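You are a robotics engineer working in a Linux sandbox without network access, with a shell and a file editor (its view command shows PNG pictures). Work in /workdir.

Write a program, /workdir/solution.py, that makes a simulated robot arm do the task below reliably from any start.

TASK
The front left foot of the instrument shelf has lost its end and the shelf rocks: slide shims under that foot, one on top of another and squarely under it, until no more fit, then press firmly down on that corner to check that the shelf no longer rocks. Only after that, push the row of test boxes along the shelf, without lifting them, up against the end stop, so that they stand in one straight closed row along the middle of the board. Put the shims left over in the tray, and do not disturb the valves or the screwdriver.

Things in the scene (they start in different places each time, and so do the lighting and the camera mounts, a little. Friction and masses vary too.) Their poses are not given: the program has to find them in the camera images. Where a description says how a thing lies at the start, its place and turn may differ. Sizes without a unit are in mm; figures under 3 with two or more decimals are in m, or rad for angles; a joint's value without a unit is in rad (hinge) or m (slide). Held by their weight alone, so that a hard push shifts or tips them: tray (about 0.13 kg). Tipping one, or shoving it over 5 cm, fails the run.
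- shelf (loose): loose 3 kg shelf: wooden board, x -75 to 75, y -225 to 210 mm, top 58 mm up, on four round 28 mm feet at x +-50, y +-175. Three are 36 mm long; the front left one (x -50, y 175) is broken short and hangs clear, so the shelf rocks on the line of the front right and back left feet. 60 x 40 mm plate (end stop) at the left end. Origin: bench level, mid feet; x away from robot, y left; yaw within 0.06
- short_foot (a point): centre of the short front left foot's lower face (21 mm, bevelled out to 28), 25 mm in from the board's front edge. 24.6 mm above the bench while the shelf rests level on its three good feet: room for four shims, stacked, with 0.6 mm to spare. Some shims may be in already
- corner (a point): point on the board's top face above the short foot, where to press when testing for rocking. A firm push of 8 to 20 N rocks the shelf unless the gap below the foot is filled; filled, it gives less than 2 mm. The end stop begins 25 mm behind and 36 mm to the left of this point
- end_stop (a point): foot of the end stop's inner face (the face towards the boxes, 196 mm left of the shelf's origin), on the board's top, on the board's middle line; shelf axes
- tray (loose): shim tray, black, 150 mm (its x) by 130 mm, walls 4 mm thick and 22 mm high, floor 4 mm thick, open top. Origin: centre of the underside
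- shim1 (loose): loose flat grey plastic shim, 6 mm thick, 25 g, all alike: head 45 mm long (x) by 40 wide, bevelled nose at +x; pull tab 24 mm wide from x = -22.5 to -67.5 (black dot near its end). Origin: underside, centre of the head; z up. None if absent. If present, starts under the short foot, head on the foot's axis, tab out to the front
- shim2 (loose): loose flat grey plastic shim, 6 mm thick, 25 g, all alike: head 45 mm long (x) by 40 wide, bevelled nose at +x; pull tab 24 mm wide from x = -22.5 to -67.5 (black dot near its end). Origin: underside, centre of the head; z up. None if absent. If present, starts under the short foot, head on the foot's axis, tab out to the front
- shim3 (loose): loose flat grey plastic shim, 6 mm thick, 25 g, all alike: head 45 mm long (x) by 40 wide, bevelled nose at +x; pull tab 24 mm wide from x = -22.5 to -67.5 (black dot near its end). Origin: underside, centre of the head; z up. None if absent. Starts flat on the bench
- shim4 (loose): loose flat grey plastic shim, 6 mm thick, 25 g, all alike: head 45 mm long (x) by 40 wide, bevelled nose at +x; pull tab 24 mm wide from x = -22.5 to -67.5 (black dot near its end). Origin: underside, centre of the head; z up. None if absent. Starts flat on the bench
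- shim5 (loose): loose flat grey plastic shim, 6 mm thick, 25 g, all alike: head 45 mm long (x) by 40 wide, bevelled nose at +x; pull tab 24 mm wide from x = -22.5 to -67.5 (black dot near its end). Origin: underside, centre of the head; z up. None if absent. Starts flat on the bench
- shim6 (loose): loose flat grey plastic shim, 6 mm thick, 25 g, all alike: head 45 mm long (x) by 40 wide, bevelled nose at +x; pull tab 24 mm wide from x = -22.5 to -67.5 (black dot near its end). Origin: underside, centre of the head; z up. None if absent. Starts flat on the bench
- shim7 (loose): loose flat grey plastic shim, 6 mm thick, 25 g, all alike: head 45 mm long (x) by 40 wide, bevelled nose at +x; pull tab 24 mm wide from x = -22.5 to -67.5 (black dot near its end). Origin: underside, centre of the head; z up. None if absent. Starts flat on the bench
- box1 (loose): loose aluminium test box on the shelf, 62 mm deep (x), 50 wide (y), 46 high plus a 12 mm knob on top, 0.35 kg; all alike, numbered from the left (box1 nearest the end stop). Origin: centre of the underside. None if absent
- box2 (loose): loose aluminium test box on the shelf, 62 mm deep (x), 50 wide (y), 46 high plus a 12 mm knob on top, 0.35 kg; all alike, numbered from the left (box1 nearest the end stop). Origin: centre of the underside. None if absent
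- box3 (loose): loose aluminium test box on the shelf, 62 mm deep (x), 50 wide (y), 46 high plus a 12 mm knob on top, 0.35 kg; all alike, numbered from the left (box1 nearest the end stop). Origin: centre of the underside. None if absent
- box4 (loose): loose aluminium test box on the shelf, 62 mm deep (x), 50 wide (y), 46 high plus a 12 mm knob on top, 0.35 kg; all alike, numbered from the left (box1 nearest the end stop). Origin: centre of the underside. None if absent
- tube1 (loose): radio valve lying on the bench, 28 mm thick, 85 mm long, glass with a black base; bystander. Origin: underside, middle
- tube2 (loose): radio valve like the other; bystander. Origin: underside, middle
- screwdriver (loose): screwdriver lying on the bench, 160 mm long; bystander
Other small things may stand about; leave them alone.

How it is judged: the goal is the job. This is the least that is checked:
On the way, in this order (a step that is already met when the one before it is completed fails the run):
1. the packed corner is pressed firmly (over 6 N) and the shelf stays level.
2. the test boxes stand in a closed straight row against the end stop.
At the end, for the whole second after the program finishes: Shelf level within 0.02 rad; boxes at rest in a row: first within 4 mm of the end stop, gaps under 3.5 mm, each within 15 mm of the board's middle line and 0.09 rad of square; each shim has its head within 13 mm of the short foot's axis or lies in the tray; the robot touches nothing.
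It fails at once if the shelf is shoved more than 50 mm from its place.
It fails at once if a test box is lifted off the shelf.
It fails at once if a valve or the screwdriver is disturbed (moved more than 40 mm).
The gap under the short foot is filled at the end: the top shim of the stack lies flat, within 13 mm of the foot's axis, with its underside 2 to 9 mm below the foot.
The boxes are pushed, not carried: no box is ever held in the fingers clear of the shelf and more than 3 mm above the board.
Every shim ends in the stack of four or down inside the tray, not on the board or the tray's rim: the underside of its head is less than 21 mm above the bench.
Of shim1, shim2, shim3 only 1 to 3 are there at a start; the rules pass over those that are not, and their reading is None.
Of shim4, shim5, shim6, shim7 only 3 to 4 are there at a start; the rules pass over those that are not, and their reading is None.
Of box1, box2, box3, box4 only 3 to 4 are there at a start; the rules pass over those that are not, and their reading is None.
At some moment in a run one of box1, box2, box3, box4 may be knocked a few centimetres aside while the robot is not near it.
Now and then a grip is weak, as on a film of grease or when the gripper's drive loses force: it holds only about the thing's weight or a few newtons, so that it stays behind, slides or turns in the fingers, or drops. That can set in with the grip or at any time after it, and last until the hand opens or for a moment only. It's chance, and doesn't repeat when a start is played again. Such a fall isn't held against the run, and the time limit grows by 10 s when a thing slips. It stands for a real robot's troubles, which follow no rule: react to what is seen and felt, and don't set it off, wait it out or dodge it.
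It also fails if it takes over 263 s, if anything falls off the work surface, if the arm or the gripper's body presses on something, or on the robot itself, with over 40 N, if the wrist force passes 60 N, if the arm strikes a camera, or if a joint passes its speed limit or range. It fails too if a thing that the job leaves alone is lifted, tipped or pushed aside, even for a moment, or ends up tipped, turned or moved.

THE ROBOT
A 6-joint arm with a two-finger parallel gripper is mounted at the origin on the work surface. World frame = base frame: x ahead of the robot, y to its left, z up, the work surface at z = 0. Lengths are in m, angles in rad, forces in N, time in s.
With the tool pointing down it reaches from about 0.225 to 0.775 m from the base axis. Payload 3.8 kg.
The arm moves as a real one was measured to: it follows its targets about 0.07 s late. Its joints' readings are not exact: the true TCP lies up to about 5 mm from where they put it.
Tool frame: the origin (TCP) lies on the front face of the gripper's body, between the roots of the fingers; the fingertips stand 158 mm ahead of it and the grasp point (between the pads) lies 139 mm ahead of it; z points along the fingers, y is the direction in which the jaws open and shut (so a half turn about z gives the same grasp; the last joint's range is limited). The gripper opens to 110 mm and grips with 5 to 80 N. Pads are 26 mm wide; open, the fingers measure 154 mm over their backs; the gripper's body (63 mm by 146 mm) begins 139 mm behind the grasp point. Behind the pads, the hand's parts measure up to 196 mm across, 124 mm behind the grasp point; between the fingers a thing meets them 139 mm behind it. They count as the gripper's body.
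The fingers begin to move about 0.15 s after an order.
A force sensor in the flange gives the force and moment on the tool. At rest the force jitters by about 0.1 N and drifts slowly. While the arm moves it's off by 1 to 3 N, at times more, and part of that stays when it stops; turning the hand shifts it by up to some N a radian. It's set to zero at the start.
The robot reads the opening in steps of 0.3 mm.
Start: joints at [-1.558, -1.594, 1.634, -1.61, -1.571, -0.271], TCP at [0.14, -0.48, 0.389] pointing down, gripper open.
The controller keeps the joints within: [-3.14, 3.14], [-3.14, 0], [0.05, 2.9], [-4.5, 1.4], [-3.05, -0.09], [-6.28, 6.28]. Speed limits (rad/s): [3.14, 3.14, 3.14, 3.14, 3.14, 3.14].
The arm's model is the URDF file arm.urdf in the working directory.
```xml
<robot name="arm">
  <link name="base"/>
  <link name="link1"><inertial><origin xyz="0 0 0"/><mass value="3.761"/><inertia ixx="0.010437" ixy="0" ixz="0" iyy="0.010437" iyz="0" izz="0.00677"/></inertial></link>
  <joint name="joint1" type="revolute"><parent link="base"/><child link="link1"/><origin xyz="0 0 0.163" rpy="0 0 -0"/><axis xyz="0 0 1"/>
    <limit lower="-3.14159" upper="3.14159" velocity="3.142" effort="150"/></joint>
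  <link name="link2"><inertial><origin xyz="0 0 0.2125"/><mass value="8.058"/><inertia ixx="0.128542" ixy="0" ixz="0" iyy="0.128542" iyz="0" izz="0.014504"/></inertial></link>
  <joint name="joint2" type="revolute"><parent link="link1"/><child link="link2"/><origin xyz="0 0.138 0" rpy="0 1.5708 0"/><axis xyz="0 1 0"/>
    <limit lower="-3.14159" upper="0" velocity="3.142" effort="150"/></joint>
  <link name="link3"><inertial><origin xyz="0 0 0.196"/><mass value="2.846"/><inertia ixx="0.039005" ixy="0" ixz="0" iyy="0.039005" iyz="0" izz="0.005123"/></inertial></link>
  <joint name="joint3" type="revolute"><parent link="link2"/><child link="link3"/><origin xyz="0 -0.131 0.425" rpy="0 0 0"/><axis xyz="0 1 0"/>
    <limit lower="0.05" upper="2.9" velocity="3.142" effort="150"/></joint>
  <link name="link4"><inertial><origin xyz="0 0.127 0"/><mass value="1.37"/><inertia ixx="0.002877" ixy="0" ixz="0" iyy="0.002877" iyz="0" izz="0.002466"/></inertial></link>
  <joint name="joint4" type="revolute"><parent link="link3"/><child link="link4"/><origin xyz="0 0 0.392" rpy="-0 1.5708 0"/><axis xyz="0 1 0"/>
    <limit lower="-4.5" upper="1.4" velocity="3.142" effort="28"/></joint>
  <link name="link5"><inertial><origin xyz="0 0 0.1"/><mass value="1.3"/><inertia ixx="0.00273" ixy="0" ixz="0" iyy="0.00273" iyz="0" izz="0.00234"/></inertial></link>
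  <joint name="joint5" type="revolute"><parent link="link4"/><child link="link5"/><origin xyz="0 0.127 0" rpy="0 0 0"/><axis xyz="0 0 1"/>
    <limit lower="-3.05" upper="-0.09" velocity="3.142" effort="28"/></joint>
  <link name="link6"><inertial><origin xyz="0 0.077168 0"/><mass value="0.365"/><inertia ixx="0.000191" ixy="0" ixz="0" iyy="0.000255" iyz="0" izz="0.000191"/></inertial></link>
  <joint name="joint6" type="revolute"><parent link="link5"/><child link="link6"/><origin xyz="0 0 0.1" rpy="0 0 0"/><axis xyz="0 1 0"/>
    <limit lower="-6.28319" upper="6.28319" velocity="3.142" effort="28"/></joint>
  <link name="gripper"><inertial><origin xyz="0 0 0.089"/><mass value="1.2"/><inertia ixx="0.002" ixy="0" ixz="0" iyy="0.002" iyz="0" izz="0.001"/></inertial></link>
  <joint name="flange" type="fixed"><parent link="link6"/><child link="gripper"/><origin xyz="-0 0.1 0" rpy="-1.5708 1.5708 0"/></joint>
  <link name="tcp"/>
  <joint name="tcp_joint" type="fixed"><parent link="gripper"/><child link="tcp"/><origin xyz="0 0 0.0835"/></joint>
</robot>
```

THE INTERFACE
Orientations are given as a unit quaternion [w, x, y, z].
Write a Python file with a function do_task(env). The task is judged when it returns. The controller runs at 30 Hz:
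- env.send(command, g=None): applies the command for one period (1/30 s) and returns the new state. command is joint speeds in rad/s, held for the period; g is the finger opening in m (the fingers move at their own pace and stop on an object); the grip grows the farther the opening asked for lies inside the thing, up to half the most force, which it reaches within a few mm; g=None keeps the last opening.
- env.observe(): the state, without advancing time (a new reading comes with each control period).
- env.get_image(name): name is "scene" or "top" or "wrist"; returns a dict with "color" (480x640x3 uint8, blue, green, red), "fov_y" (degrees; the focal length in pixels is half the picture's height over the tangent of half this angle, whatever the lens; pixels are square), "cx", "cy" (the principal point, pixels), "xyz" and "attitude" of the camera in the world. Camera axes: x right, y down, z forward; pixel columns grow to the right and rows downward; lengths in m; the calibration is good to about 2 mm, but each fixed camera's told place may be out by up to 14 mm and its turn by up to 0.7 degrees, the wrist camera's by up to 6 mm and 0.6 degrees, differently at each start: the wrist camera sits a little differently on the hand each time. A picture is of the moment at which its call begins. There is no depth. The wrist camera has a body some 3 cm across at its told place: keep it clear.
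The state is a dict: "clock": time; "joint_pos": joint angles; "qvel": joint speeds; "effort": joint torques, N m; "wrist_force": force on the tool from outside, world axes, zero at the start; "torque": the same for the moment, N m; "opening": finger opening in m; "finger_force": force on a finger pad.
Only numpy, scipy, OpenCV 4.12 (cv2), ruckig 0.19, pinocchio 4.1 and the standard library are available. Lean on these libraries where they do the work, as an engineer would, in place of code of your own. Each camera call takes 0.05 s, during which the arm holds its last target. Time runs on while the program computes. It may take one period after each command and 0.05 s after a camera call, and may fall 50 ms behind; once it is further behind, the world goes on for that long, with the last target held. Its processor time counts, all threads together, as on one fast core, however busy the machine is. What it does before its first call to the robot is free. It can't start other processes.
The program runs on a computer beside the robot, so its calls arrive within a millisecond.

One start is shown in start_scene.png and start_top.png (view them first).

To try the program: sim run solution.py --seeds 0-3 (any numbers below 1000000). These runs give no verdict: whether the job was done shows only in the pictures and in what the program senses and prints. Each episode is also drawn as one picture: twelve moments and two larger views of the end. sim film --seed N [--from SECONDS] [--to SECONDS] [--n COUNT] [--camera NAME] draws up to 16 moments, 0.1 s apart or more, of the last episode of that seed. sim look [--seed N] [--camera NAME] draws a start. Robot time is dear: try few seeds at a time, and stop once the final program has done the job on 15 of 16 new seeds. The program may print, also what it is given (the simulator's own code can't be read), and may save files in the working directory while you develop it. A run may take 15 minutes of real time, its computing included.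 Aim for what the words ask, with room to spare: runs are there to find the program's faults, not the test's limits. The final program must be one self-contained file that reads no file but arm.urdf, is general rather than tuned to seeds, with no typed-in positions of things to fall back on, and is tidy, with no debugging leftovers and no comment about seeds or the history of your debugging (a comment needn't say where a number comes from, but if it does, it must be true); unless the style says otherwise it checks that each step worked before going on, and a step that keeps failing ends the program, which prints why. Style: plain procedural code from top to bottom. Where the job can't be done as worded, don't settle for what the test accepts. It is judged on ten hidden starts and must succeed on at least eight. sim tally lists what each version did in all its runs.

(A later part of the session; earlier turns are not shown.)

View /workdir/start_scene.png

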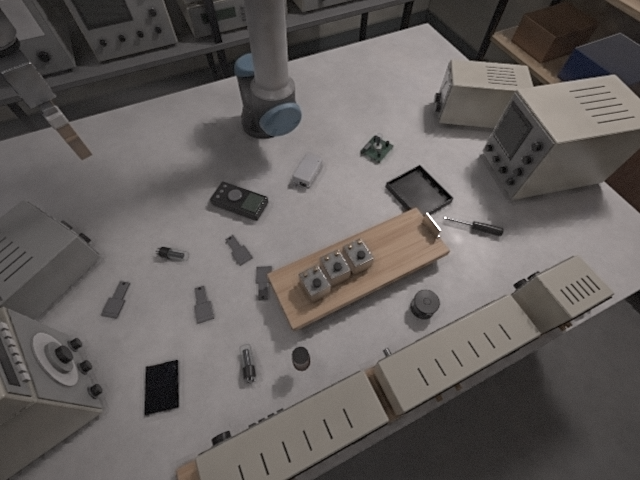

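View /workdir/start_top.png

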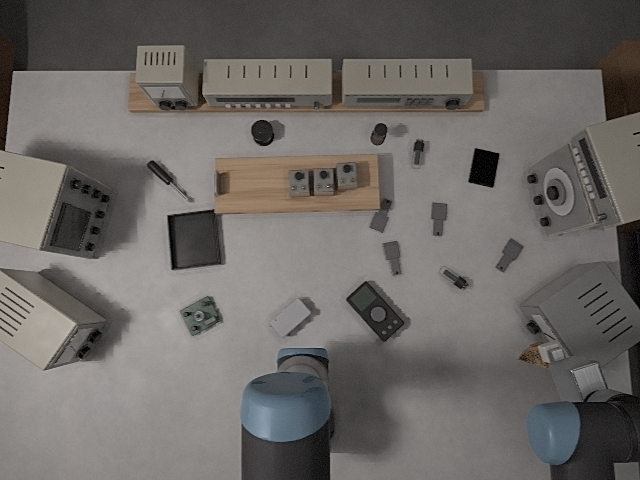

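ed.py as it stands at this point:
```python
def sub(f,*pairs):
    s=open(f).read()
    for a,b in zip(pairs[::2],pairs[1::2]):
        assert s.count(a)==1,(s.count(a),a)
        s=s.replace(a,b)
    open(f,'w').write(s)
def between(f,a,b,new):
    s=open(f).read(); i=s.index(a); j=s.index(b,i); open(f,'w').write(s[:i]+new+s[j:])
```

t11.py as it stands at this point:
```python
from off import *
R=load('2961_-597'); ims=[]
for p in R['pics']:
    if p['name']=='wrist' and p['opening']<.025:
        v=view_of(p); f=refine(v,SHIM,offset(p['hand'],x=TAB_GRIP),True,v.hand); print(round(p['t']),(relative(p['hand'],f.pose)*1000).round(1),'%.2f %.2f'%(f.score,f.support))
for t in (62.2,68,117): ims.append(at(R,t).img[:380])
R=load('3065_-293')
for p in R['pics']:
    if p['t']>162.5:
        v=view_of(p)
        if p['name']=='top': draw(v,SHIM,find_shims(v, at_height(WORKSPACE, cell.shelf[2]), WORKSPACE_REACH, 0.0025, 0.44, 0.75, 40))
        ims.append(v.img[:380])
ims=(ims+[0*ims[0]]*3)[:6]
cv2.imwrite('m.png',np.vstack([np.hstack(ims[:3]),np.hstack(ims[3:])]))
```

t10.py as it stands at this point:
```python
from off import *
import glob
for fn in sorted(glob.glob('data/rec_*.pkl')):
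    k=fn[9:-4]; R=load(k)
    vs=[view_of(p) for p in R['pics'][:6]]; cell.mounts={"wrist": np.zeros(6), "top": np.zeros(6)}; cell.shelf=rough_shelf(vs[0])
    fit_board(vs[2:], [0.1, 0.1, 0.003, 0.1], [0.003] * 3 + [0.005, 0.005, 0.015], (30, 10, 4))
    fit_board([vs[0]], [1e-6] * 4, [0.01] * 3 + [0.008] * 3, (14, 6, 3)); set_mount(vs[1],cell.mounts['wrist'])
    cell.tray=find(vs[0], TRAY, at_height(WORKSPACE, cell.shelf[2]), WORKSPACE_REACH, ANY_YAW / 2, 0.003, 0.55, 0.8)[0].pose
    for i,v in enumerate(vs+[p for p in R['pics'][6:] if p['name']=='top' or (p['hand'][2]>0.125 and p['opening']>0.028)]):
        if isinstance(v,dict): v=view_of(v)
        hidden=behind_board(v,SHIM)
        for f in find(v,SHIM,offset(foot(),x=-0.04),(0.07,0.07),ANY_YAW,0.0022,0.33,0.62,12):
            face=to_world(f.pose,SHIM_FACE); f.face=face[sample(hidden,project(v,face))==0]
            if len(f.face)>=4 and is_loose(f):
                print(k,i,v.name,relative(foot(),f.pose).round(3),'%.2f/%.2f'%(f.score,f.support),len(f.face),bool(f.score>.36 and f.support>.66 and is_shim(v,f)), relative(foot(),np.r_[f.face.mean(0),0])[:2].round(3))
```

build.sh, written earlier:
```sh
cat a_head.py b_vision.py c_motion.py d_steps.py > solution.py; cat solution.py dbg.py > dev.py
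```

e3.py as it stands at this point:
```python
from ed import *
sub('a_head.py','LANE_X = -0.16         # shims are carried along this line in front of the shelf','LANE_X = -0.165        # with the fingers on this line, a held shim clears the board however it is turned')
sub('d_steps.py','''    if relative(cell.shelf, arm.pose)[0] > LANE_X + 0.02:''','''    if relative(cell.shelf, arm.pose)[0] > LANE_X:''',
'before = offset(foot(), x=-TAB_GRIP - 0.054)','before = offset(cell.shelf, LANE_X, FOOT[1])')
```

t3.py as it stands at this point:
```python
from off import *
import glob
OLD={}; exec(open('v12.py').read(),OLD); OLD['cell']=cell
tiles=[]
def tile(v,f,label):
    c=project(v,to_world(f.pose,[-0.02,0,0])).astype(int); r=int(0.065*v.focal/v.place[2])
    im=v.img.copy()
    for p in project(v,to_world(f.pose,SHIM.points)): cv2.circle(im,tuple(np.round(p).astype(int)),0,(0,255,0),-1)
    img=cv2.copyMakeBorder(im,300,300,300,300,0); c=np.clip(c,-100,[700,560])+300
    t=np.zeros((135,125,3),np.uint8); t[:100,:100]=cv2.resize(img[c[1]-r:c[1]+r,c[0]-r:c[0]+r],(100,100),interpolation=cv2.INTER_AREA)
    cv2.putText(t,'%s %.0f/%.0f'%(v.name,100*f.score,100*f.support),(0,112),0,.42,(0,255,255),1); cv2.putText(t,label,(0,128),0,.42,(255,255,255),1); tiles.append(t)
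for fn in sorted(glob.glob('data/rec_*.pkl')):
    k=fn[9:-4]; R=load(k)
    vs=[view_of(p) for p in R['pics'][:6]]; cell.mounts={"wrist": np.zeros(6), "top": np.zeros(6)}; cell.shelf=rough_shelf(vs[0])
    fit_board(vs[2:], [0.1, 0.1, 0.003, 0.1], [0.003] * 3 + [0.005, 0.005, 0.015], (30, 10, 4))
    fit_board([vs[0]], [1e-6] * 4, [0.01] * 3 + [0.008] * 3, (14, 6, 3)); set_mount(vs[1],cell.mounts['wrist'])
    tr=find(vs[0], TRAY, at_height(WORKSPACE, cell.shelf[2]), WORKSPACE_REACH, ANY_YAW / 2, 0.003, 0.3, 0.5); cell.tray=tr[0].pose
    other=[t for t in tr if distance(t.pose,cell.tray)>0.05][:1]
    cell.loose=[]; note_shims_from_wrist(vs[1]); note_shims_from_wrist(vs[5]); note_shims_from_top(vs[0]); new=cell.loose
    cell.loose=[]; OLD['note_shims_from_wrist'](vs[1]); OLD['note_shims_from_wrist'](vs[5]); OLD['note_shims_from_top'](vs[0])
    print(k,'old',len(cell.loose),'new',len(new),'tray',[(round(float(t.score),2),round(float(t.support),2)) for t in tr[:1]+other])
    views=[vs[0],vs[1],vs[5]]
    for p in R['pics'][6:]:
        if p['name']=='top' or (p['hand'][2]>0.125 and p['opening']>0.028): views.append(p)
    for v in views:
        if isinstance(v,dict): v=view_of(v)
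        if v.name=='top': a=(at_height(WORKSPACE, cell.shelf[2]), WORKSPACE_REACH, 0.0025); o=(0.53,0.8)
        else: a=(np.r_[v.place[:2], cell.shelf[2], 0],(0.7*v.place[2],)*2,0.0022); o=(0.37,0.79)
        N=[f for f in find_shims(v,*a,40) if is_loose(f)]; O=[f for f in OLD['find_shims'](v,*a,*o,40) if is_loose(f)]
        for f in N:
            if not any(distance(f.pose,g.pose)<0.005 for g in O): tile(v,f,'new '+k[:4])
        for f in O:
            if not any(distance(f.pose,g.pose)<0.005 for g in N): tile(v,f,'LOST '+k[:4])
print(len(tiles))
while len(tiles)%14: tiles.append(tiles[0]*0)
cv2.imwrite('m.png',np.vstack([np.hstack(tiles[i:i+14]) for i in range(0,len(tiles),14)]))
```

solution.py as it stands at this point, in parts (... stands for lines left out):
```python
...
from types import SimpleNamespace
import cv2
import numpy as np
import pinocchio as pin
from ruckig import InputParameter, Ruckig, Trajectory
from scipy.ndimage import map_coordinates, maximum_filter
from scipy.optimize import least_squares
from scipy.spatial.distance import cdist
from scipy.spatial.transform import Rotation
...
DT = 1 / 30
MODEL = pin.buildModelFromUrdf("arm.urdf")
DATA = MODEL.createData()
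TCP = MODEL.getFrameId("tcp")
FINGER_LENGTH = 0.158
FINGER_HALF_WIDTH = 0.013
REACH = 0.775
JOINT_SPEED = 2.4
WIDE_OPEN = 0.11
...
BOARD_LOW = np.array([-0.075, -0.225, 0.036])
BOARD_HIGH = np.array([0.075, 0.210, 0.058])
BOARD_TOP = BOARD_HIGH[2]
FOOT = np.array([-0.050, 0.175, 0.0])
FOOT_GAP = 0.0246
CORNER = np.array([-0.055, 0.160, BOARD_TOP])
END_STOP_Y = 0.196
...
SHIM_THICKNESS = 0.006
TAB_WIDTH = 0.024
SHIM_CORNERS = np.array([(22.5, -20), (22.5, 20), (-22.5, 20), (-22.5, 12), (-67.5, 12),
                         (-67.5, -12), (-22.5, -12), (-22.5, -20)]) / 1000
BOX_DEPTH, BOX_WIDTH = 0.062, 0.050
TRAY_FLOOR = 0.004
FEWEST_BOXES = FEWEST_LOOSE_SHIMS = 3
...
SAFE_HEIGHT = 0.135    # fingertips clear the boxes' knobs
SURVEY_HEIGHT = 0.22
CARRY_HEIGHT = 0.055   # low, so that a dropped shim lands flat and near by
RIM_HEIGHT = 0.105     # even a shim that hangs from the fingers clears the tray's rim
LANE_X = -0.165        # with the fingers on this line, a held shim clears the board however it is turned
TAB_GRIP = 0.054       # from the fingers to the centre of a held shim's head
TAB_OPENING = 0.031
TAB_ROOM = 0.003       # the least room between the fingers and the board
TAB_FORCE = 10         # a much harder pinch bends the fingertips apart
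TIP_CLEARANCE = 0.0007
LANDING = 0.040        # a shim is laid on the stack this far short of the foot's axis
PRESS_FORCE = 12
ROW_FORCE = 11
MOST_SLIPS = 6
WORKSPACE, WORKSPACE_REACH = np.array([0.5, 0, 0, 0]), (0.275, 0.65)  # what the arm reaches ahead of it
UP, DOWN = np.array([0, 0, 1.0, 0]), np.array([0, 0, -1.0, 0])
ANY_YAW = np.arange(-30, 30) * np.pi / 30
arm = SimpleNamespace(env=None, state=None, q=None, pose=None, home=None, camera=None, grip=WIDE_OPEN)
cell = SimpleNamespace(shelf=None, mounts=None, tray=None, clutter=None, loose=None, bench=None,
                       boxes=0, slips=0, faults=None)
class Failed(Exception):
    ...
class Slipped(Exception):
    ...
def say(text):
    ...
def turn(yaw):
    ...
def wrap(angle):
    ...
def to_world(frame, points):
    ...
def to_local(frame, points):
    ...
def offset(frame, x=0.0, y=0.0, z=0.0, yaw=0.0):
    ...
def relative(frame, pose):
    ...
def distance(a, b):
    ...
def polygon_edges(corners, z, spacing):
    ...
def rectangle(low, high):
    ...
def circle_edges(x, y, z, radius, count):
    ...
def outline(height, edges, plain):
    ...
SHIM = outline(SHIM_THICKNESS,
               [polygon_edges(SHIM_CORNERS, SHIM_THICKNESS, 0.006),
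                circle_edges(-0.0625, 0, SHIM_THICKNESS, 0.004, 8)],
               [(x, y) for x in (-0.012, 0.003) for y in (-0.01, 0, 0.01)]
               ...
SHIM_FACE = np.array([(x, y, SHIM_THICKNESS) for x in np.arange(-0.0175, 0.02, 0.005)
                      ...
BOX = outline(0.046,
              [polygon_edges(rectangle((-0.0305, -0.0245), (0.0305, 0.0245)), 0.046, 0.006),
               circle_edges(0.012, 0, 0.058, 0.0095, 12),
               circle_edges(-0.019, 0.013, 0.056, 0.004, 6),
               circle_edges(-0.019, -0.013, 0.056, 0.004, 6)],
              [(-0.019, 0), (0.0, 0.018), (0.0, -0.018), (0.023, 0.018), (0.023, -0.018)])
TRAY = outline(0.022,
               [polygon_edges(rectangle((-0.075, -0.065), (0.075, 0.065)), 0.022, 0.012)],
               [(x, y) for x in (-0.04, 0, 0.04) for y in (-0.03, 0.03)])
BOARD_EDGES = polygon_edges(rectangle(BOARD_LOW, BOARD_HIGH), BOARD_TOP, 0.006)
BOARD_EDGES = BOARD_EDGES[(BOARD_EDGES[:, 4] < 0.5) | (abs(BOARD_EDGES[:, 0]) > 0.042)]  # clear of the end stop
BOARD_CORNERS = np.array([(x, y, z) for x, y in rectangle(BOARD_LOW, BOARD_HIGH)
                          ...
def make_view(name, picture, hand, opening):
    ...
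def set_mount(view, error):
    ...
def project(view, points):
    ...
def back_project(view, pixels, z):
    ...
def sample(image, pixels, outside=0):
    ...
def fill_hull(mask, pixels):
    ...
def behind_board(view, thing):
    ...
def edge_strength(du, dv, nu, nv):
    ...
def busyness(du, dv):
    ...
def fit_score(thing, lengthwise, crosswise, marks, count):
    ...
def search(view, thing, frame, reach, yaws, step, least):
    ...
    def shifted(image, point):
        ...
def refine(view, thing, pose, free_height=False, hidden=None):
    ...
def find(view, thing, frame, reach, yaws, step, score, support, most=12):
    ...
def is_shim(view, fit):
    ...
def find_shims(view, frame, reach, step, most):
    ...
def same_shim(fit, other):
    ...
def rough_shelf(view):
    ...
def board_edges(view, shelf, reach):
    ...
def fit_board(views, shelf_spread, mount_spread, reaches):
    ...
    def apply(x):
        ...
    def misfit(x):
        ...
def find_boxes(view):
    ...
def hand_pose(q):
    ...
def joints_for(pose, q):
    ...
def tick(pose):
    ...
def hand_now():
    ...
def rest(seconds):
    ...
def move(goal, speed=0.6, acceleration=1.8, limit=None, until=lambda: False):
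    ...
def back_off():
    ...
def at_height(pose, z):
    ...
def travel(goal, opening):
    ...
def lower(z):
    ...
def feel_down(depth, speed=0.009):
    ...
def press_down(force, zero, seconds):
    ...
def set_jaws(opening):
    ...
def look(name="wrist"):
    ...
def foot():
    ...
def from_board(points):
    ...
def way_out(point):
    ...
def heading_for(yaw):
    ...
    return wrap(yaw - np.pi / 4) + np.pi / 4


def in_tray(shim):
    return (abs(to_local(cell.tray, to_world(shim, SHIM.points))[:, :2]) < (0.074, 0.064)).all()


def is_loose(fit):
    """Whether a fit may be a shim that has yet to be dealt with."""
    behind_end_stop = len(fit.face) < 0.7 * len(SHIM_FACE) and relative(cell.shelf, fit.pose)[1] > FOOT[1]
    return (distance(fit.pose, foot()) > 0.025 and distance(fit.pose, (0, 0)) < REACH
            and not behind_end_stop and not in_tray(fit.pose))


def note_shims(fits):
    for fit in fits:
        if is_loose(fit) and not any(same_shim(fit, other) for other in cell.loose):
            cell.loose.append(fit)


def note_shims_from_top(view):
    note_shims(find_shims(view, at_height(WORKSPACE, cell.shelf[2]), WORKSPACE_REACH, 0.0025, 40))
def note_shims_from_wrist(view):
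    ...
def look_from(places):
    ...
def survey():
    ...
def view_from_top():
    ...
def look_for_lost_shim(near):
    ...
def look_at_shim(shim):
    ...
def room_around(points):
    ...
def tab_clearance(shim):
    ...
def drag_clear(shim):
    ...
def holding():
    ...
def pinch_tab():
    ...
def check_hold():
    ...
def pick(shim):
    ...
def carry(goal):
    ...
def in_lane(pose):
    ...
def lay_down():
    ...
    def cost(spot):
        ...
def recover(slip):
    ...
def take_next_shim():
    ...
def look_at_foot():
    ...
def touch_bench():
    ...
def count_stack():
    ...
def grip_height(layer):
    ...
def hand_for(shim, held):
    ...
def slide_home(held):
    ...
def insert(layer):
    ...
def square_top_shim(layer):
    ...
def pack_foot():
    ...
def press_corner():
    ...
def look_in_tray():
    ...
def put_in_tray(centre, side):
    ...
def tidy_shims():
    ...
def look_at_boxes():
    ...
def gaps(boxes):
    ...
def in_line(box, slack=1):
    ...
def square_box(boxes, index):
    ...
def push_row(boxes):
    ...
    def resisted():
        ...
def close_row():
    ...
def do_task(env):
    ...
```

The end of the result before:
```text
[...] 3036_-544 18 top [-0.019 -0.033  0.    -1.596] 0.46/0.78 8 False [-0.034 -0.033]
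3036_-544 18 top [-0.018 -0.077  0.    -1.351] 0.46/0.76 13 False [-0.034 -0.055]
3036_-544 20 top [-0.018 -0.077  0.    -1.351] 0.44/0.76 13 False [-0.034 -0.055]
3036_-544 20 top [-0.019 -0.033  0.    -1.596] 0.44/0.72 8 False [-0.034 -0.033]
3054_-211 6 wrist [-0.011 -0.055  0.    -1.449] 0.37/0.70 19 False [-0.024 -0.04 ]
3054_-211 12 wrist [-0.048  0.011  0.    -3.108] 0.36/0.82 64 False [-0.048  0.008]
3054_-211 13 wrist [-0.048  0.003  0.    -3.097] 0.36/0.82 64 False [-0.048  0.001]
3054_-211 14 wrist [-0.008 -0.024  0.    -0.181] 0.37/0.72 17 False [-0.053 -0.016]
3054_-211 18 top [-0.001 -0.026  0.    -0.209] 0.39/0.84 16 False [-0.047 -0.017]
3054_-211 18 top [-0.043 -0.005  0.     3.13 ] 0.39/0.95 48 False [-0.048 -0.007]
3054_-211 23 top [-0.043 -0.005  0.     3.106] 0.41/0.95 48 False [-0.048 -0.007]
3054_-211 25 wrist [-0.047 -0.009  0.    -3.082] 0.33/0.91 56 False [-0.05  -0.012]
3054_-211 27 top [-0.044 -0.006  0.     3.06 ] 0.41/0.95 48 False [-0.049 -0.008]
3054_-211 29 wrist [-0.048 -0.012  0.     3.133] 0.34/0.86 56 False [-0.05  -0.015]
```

```bash
cd /workdir && cat > e5.py <<'E'
from ed import *
s=open('d_steps.py').read()
a=s.index('def is_loose('); b=s.index('def note_shims(')
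new='''def is_loose(fit):
    """Whether a fit may be a shim that has yet to be dealt with, and not the end stop or the stack's tabs."""
    in_sight = len(fit.face) / len(SHIM_FACE)
    behind_end_stop = in_sight < 0.7 and relative(cell.shelf, fit.pose)[1] > FOOT[1]
    on_tabs = in_sight < 0.85 and distance(fit.face.mean(axis=0), offset(foot(), x=-0.046)) < 0.025
    return (distance(fit.pose, foot()) > 0.025 and distance(fit.pose, (0, 0)) < REACH
            and not (behind_end_stop or on_tabs or in_tray(fit.pose)))


'''
open('d_steps.py','w').write(s[:a]+new+s[b:])
E
python3 e5.py; sh build.sh; awk 'length>120' solution.py
sed -e "s/v12.py/v15.py/" -e 's/note_shims_from_wrist(vs\[1\]); note_shims_from_wrist(vs\[5\]); note_shims_from_top/[note_shims_from_wrist(x) for x in vs[1:]]; note_shims_from_top/' -e "s/OLD\['note_shims_from_wrist'\](vs\[1\]); OLD\['note_shims_from_wrist'\](vs\[5\])/[OLD['note_shims_from_wrist'](x) for x in vs[1:]]/" -e 's/views=\[vs\[0\],vs\[1\],vs\[5\]\]/views=list(vs)/' -e "s/(v,\*a,\*o,40) if is_loose(f)/(v,*a,40) if OLD['is_loose'](f)/" t3.py > t11.py; python3 t11.py | cut -c1-24
```

View /workdir/m.png

```text
2870_-343 old 5 new 5 tr
2937_-452 old 5 new 5 tr
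2958_-313 old 5 new 4 tr
2960_-516 old 5 new 5 tr
2961_-597 old 5 new 5 tr
2995_-591 old 4 new 4 tr
3006_-262 old 4 new 4 tr
3011_-250 old 4 new 4 tr
3018_-437 old 4 new 4 tr
3036_-544 old 5 new 5 tr
3054_-211 old 4 new 4 tr
3065_-293 old 5 new 5 tr
3087_-554 old 4 new 4 tr
3092_-414 old 4 new 4 tr
3185_-671 old 4 new 4 tr
3186_-385 old 5 new 5 tr
3224_-393 old 5 new 5 tr
3227_-200 old 4 new 4 tr
3
```

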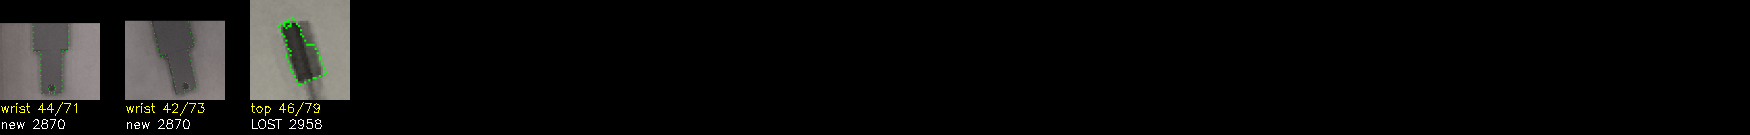

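```bash
cd /workdir && python3 t10.py | grep True; sim run solution.py --seeds 500-503 2>&1 | tee f1.txt | grep -v "is in, \|no more fit\|printed\|drawn" | cut -c1-160
```

```text
2961_-597 9 wrist [-0.072 -0.064  0.    -0.01 ] 0.66/0.95 88 True [-0.082 -0.062]
2961_-597 10 wrist [-0.072 -0.064  0.    -0.008] 0.66/0.96 88 True [-0.083 -0.062]
2961_-597 14 wrist [-0.103 -0.064  0.     0.   ] 0.66/0.96 88 True [-0.114 -0.062]
2961_-597 15 wrist [-0.103 -0.064  0.     0.   ] 0.66/0.95 88 True [-0.114 -0.063]
3011_-250 9 wrist [-0.057 -0.034  0.     0.029] 0.64/0.93 88 True [-0.068 -0.033]
3011_-250 10 wrist [-0.056 -0.034  0.     0.017] 0.64/0.93 88 True [-0.067 -0.032]
3011_-250 11 wrist [-0.057 -0.005  0.    -0.219] 0.68/0.96 88 True [-0.068 -0.001]
3011_-250 12 wrist [-0.058 -0.006  0.    -0.235] 0.70/0.96 88 True [-0.068 -0.001]
3065_-293 7 wrist [-0.071 -0.062  0.    -0.448] 0.64/0.89 88 True [-0.08  -0.056]
3065_-293 8 wrist [-0.071 -0.062  0.    -0.444] 0.67/0.95 88 True [-0.08  -0.056]
seed 500: ran (137.07 s, 3.66 s of it while the program computed)
  peaks (forces smoothed over 0.04 s; joint_speed as a share of its limit): {'wrist_N': 13.34, 'joint_speed': 0.76}
    [  6.7 s] found the shelf, the tray, 4 boxes and 5 loose shims
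    [ 16.4 s] shims under the foot at the start: 2
    [ 56.0 s] pressed the corner with 11.4 N: it gave 1.3 mm
    [ 74.2 s] a spare shim is in the tray
    [ 91.8 s] a spare shim is in the tray
    [108.5 s] a spare shim is in the tray
    [113.3 s] 4 boxes: gaps up to 127.1 mm, up to 7.3 mm off the middle line and 0.07 rad off square
    [135.6 s] 4 boxes: gaps up to 1.6 mm, up to 1.5 mm off the middle line and 0.02 rad off square
    [135.6 s] done
seed 501: ran (123.97 s, 3.67 s of it while the program computed)
  peaks (forces smoothed over 0.04 s; joint_speed as a share of its limit): {'wrist_N': 12.11, 'joint_speed': 0.76}
    [  6.6 s] found the shelf, the tray, 4 boxes and 4 loose shims
    [ 17.1 s] shims under the foot at the start: 1
    [ 74.5 s] pressed the corner with 11.6 N: it gave 1.3 mm
    [ 93.1 s] a spare shim is in the tray
    [ 97.7 s] 4 boxes: gaps up to 127.3 mm, up to 29.5 mm off the middle line and 0.18 rad off square
    [122.5 s] 4 boxes: gaps up to 0.8 mm, up to 3.6 mm off the middle line and 0.01 rad off square
    [122.5 s] done
seed 502: ran (125.67 s, 3.6 s of it while the program computed)
  peaks (forces smoothed over 0.04 s; joint_speed as a share of its limit): {'wrist_N': 13.29, 'joint_speed': 0.76}
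    [  6.5 s] found the shelf, the tray, 3 boxes and 4 loose shims
    [ 16.5 s] shims under the foot at the start: 1
    [ 74.2 s] pressed the corner with 11.8 N: it gave 1.3 mm
    [ 93.7 s] a spare shim is in the tray
    [ 98.3 s] 3 boxes: gaps up to 98.2 mm, up to 38.3 mm off the middle line and 0.04 rad off square
    [124.2 s] 3 boxes: gaps up to 1.6 mm, up to 1.5 mm off the middle line and 0.01 rad off square
    [124.2 s] done
seed 503: ran (106.11 s, 3.32 s of it while the program computed)
  peaks (forces smoothed over 0.04 s; joint_speed as a share of its limit): {'wrist_N': 13.64, 'joint_speed': 0.76}
    [  6.6 s] found the shelf, the tray, 3 boxes and 3 loose shims
    [ 16.9 s] shims under the foot at the start: 1
    [ 74.4 s] pressed the corner with 11.7 N: it gave 1.3 mm
    [ 78.8 s] 3 boxes: gaps up to 126.6 mm, up to 56.7 mm off the middle line and 0.09 rad off square
    [104.7 s] 3 boxes: gaps up to 0.6 mm, up to 2.7 mm off the middle line and 0.01 rad off square
    [104.7 s] done
4 run
```

```bash
cd /workdir && sim run solution.py --seeds 504-509 2>&1 | tee f2.txt | grep -v "is in, \|no more fit\|printed\|drawn" | cut -c1-160
```

```text
seed 504: ran (44.11 s, 2.51 s of it while the program computed)
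  peaks (forces smoothed over 0.04 s; joint_speed as a share of its limit): {'wrist_N': 6.27, 'joint_speed': 0.76}
    [  6.5 s] found the shelf, the tray, 3 boxes and 5 loose shims
    [ 16.3 s] shims under the foot at the start: 0
    [ 27.7 s] shim 1 lies 40 mm off, turned 0.01 rad: gripping it again
    [ 31.7 s] shim 1 lies 41 mm off, turned 0.01 rad: gripping it again
    [ 35.8 s] shim 1 lies 41 mm off, turned 0.00 rad: gripping it again
    [ 39.8 s] shim 1 lies 41 mm off, turned 0.00 rad: gripping it again
    [ 42.8 s] stopped: shim 1 will not go squarely under the foot
seed 505: ran (118.46 s, 3.77 s of it while the program computed)
  peaks (forces smoothed over 0.04 s; joint_speed as a share of its limit): {'wrist_N': 13.0, 'joint_speed': 0.76}
    [  6.7 s] found the shelf, the tray, 3 boxes and 4 loose shims
    [ 16.5 s] shims under the foot at the start: 2
    [ 54.0 s] pressed the corner with 11.6 N: it gave 1.2 mm
    [ 72.4 s] a spare shim is in the tray
    [ 90.6 s] a spare shim is in the tray
    [ 95.3 s] 3 boxes: gaps up to 188.9 mm, up to 35.8 mm off the middle line and 0.04 rad off square
    [117.0 s] 3 boxes: gaps up to 1.8 mm, up to 1.5 mm off the middle line and 0.01 rad off square
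    [117.0 s] done
seed 506: ran (138.65 s, 3.83 s of it while the program computed)
  peaks (forces smoothed over 0.04 s; joint_speed as a share of its limit): {'wrist_N': 12.79, 'joint_speed': 0.76}
    [  6.5 s] found the shelf, the tray, 3 boxes and 5 loose shims
    [ 17.1 s] shims under the foot at the start: 1
    [ 73.3 s] pressed the corner with 11.7 N: it gave 1.3 mm
    [ 92.8 s] a spare shim is in the tray
    [111.3 s] a spare shim is in the tray
    [115.8 s] 3 boxes: gaps up to 128.2 mm, up to 48.8 mm off the middle line and 0.04 rad off square
    [137.2 s] 3 boxes: gaps up to 1.3 mm, up to 1.3 mm off the middle line and 0.01 rad off square
    [137.2 s] done
seed 507: ran (57.86 s, 2.88 s of it while the program computed)
  peaks (forces smoothed over 0.04 s; joint_speed as a share of its limit): {'wrist_N': 5.88, 'joint_speed': 0.76}
    [  6.6 s] found the shelf, the tray, 3 boxes and 3 loose shims
    [ 16.7 s] shims under the foot at the start: 1
    [ 56.2 s] stopped: no more shims are to be seen, and the stack is only 3 high
seed 508: ran (120.87 s, 3.63 s of it while the program computed)
  peaks (forces smoothed over 0.04 s; joint_speed as a share of its limit): {'wrist_N': 12.5, 'joint_speed': 0.76}
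    [  6.7 s] found the shelf, the tray, 3 boxes and 4 loose shims
    [ 16.5 s] shims under the foot at the start: 2
    [ 56.0 s] pressed the corner with 11.4 N: it gave 1.3 mm
    [ 73.3 s] a spare shim is in the tray
    [ 91.7 s] a spare shim is in the tray
    [ 96.3 s] 3 boxes: gaps up to 123.4 mm, up to 7.8 mm off the middle line and 0.05 rad off square
    [119.4 s] 3 boxes: gaps up to 1.3 mm, up to 1.4 mm off the middle line and 0.01 rad off square
    [119.4 s] done
seed 509: ran (140.28 s, 3.97 s of it while the program computed)
  peaks (forces smoothed over 0.04 s; joint_speed as a share of its limit): {'wrist_N': 11.68, 'joint_speed': 0.77}
    [  6.8 s] found the shelf, the tray, 3 boxes and 5 loose shims
    [ 16.6 s] shims under the foot at the start: 2
    [ 56.8 s] pressed the corner with 11.3 N: it gave 1.2 mm
    [ 76.2 s] a spare shim is in the tray
    [ 94.0 s] a spare shim is in the tray
    [111.1 s] a spare shim is in the tray
    [116.1 s] 3 boxes: gaps up to 130.0 mm, up to 65.8 mm off the middle line and 0.06 rad off square
    [138.8 s] 3 boxes: gaps up to 0.9 mm, up to 2.3 mm off the middle line and 0.03 rad off square
    [138.8 s] done
6 run
```

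```bash
cd /workdir && sim film --seed 504 --from 21 --to 32 --n 16 --camera wrist; sim film --seed 507 --from 51 --to 57 --n 12 --camera wrist; grep -A9 "seed 507: ran" f2.txt; grep drawn f2.txt; sim look --seed 507 --camera top
```

```text
picture: /workdir/pics/part_6_504.png
picture: /workdir/pics/part_7_507.png
seed 507: ran (57.86 s, 2.88 s of it while the program computed)
  peaks (forces smoothed over 0.04 s; joint_speed as a share of its limit): {'wrist_N': 5.88, 'joint_speed': 0.76}
  printed:
    [  6.6 s] found the shelf, the tray, 3 boxes and 3 loose shims
    [ 16.7 s] shims under the foot at the start: 1
    [ 34.5 s] shim 2 is in, 3.0 mm from the foot's axis, turned 0.05 rad
    [ 52.4 s] shim 3 is in, 0.1 mm from the foot's axis, turned -0.01 rad
    [ 56.2 s] stopped: no more shims are to be seen, and the stack is only 3 high
seed 508: ran (120.87 s, 3.63 s of it while the program computed)
  peaks (forces smoothed over 0.04 s; joint_speed as a share of its limit): {'wrist_N': 12.5, 'joint_speed': 0.76}
seed 504 drawn, picture: /workdir/pics/film_69_504.png
seed 505 drawn, picture: /workdir/pics/film_69_505.png
seed 506 drawn, picture: /workdir/pics/film_69_506.png
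seed 507 drawn, picture: /workdir/pics/film_69_507.png
seed 508 drawn, picture: /workdir/pics/film_69_508.png
seed 509 drawn, picture: /workdir/pics/film_69_509.png
picture: /workdir/pics/look_43.png
```

View /workdir/pics/part_6_504.png

View /workdir/pics/part_7_507.png

View /workdir/pics/film_69_507.png

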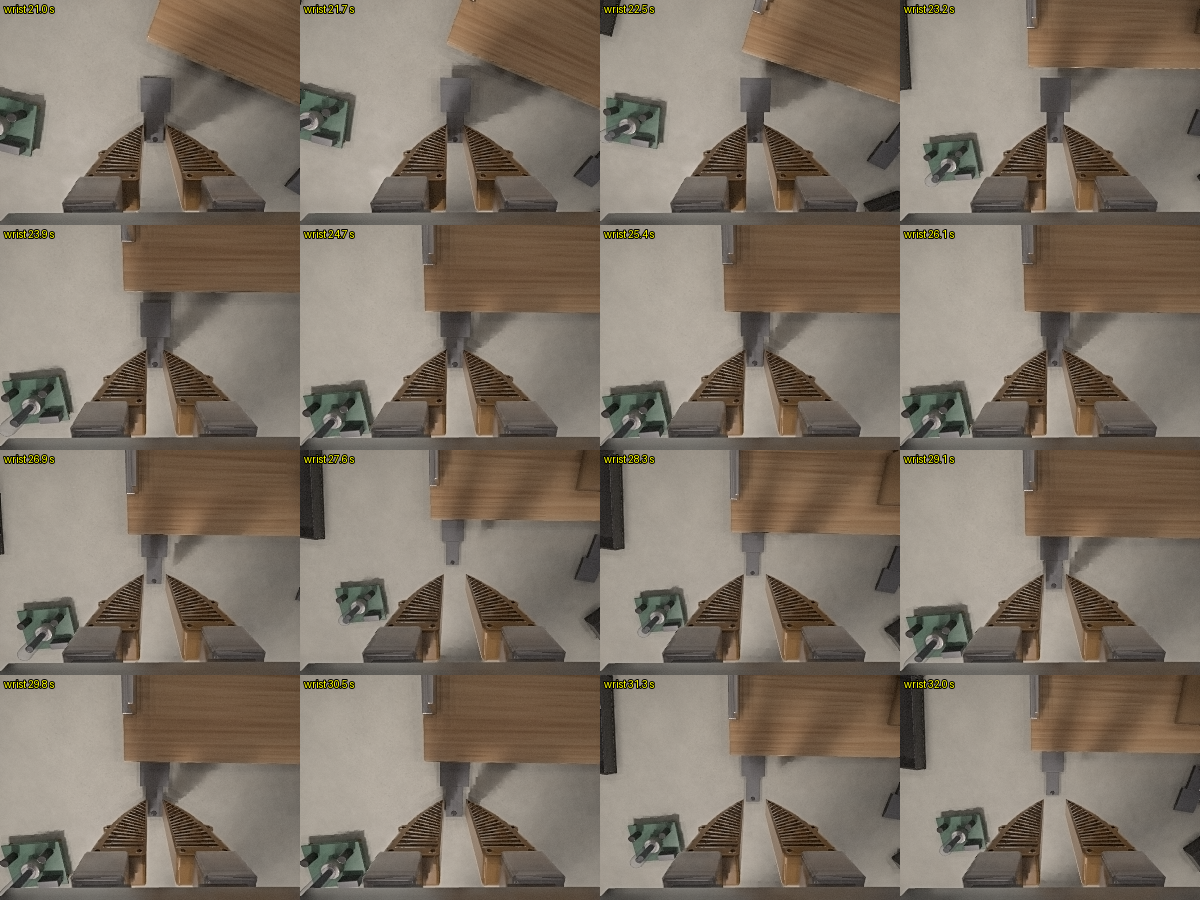

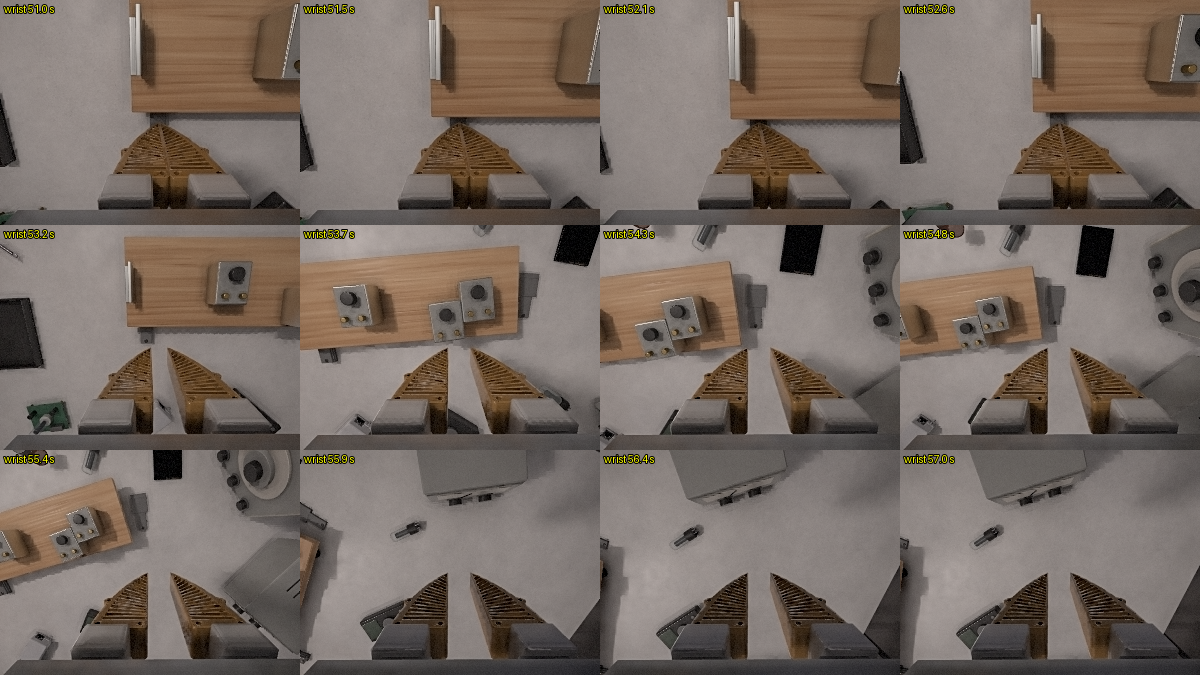

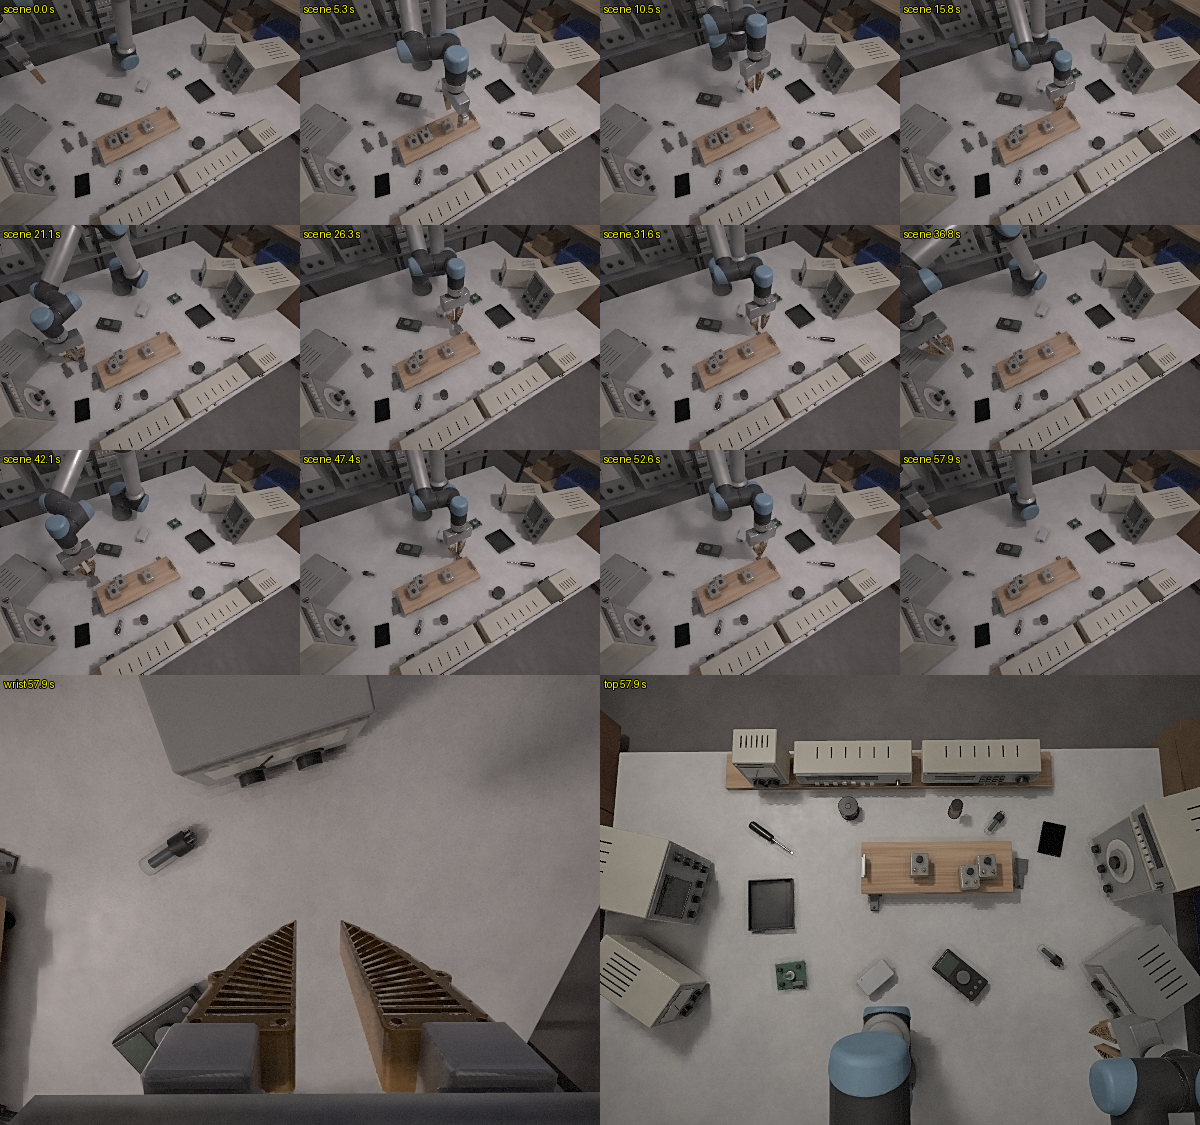

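```bash
cd /workdir && cat dev.py > sv.py && cat >> sv.py <<'E'

def pack_foot():
    for f in cell.loose: print(relative(foot(),f.pose).round(3).tolist(), round(f.score,2), round(f.support,2), len(f.face))
    print(cell.shelf)
    f=min(cell.loose,key=lambda f:from_board(f.face).min())
    if len(cell.loose)==3: print(look_at_shim(f.pose))
    else:
        look_at_foot(); touch_bench(); print(cell.bench, count_stack())
    raise Failed("survey only")
E
sim run sv.py --seeds 504,507 2>&1 | cut -c1-200
```

```text
seed 504: ran (17.66 s, 2.54 s of it while the program computed)
  peaks (forces smoothed over 0.04 s; joint_speed as a share of its limit): {'wrist_N': 6.27, 'joint_speed': 0.76}
  printed:
    [  6.5 s] found the shelf, the tray, 3 boxes and 5 loose shims
    [-0.115, -0.263, 0.0, 2.976] 0.59 0.91 88
    [-0.0, -0.564, 0.0, -0.037] 0.57 0.95 88
    [-0.061, -0.655, 0.0, 0.112] 0.55 0.89 88
    [0.029, -0.486, 0.0, -0.089] 0.5 0.88 88
    [-0.08, 0.001, 0.0, 0.375] 0.65 0.95 88
    [ 0.55145712 -0.067145   -0.00240868  0.02618999]
    0.0033115437439737994 0
    [ 16.4 s] stopped: survey only
    rec 3031_-444
seed 507: ran (12.23 s, 2.38 s of it while the program computed)
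  peaks (forces smoothed over 0.04 s; joint_speed as a share of its limit): {'wrist_N': 2.68, 'joint_speed': 0.76}
  printed:
    [  6.6 s] found the shelf, the tray, 3 boxes and 3 loose shims
    [-0.067, -0.552, 0.0, 0.253] 0.69 0.95 88
    [-0.062, -0.474, 0.0, -0.009] 0.63 0.93 88
    [0.062, -0.441, 0.0, -0.125] 0.53 0.93 88
    [ 0.57896969 -0.12736102 -0.00180841 -0.00142857]
    None
    [ 10.8 s] stopped: survey only
    rec 3332_-252
seed 504 drawn, picture: /workdir/pics/film_71_504.png
seed 507 drawn, picture: /workdir/pics/film_71_507.png
2 run
```

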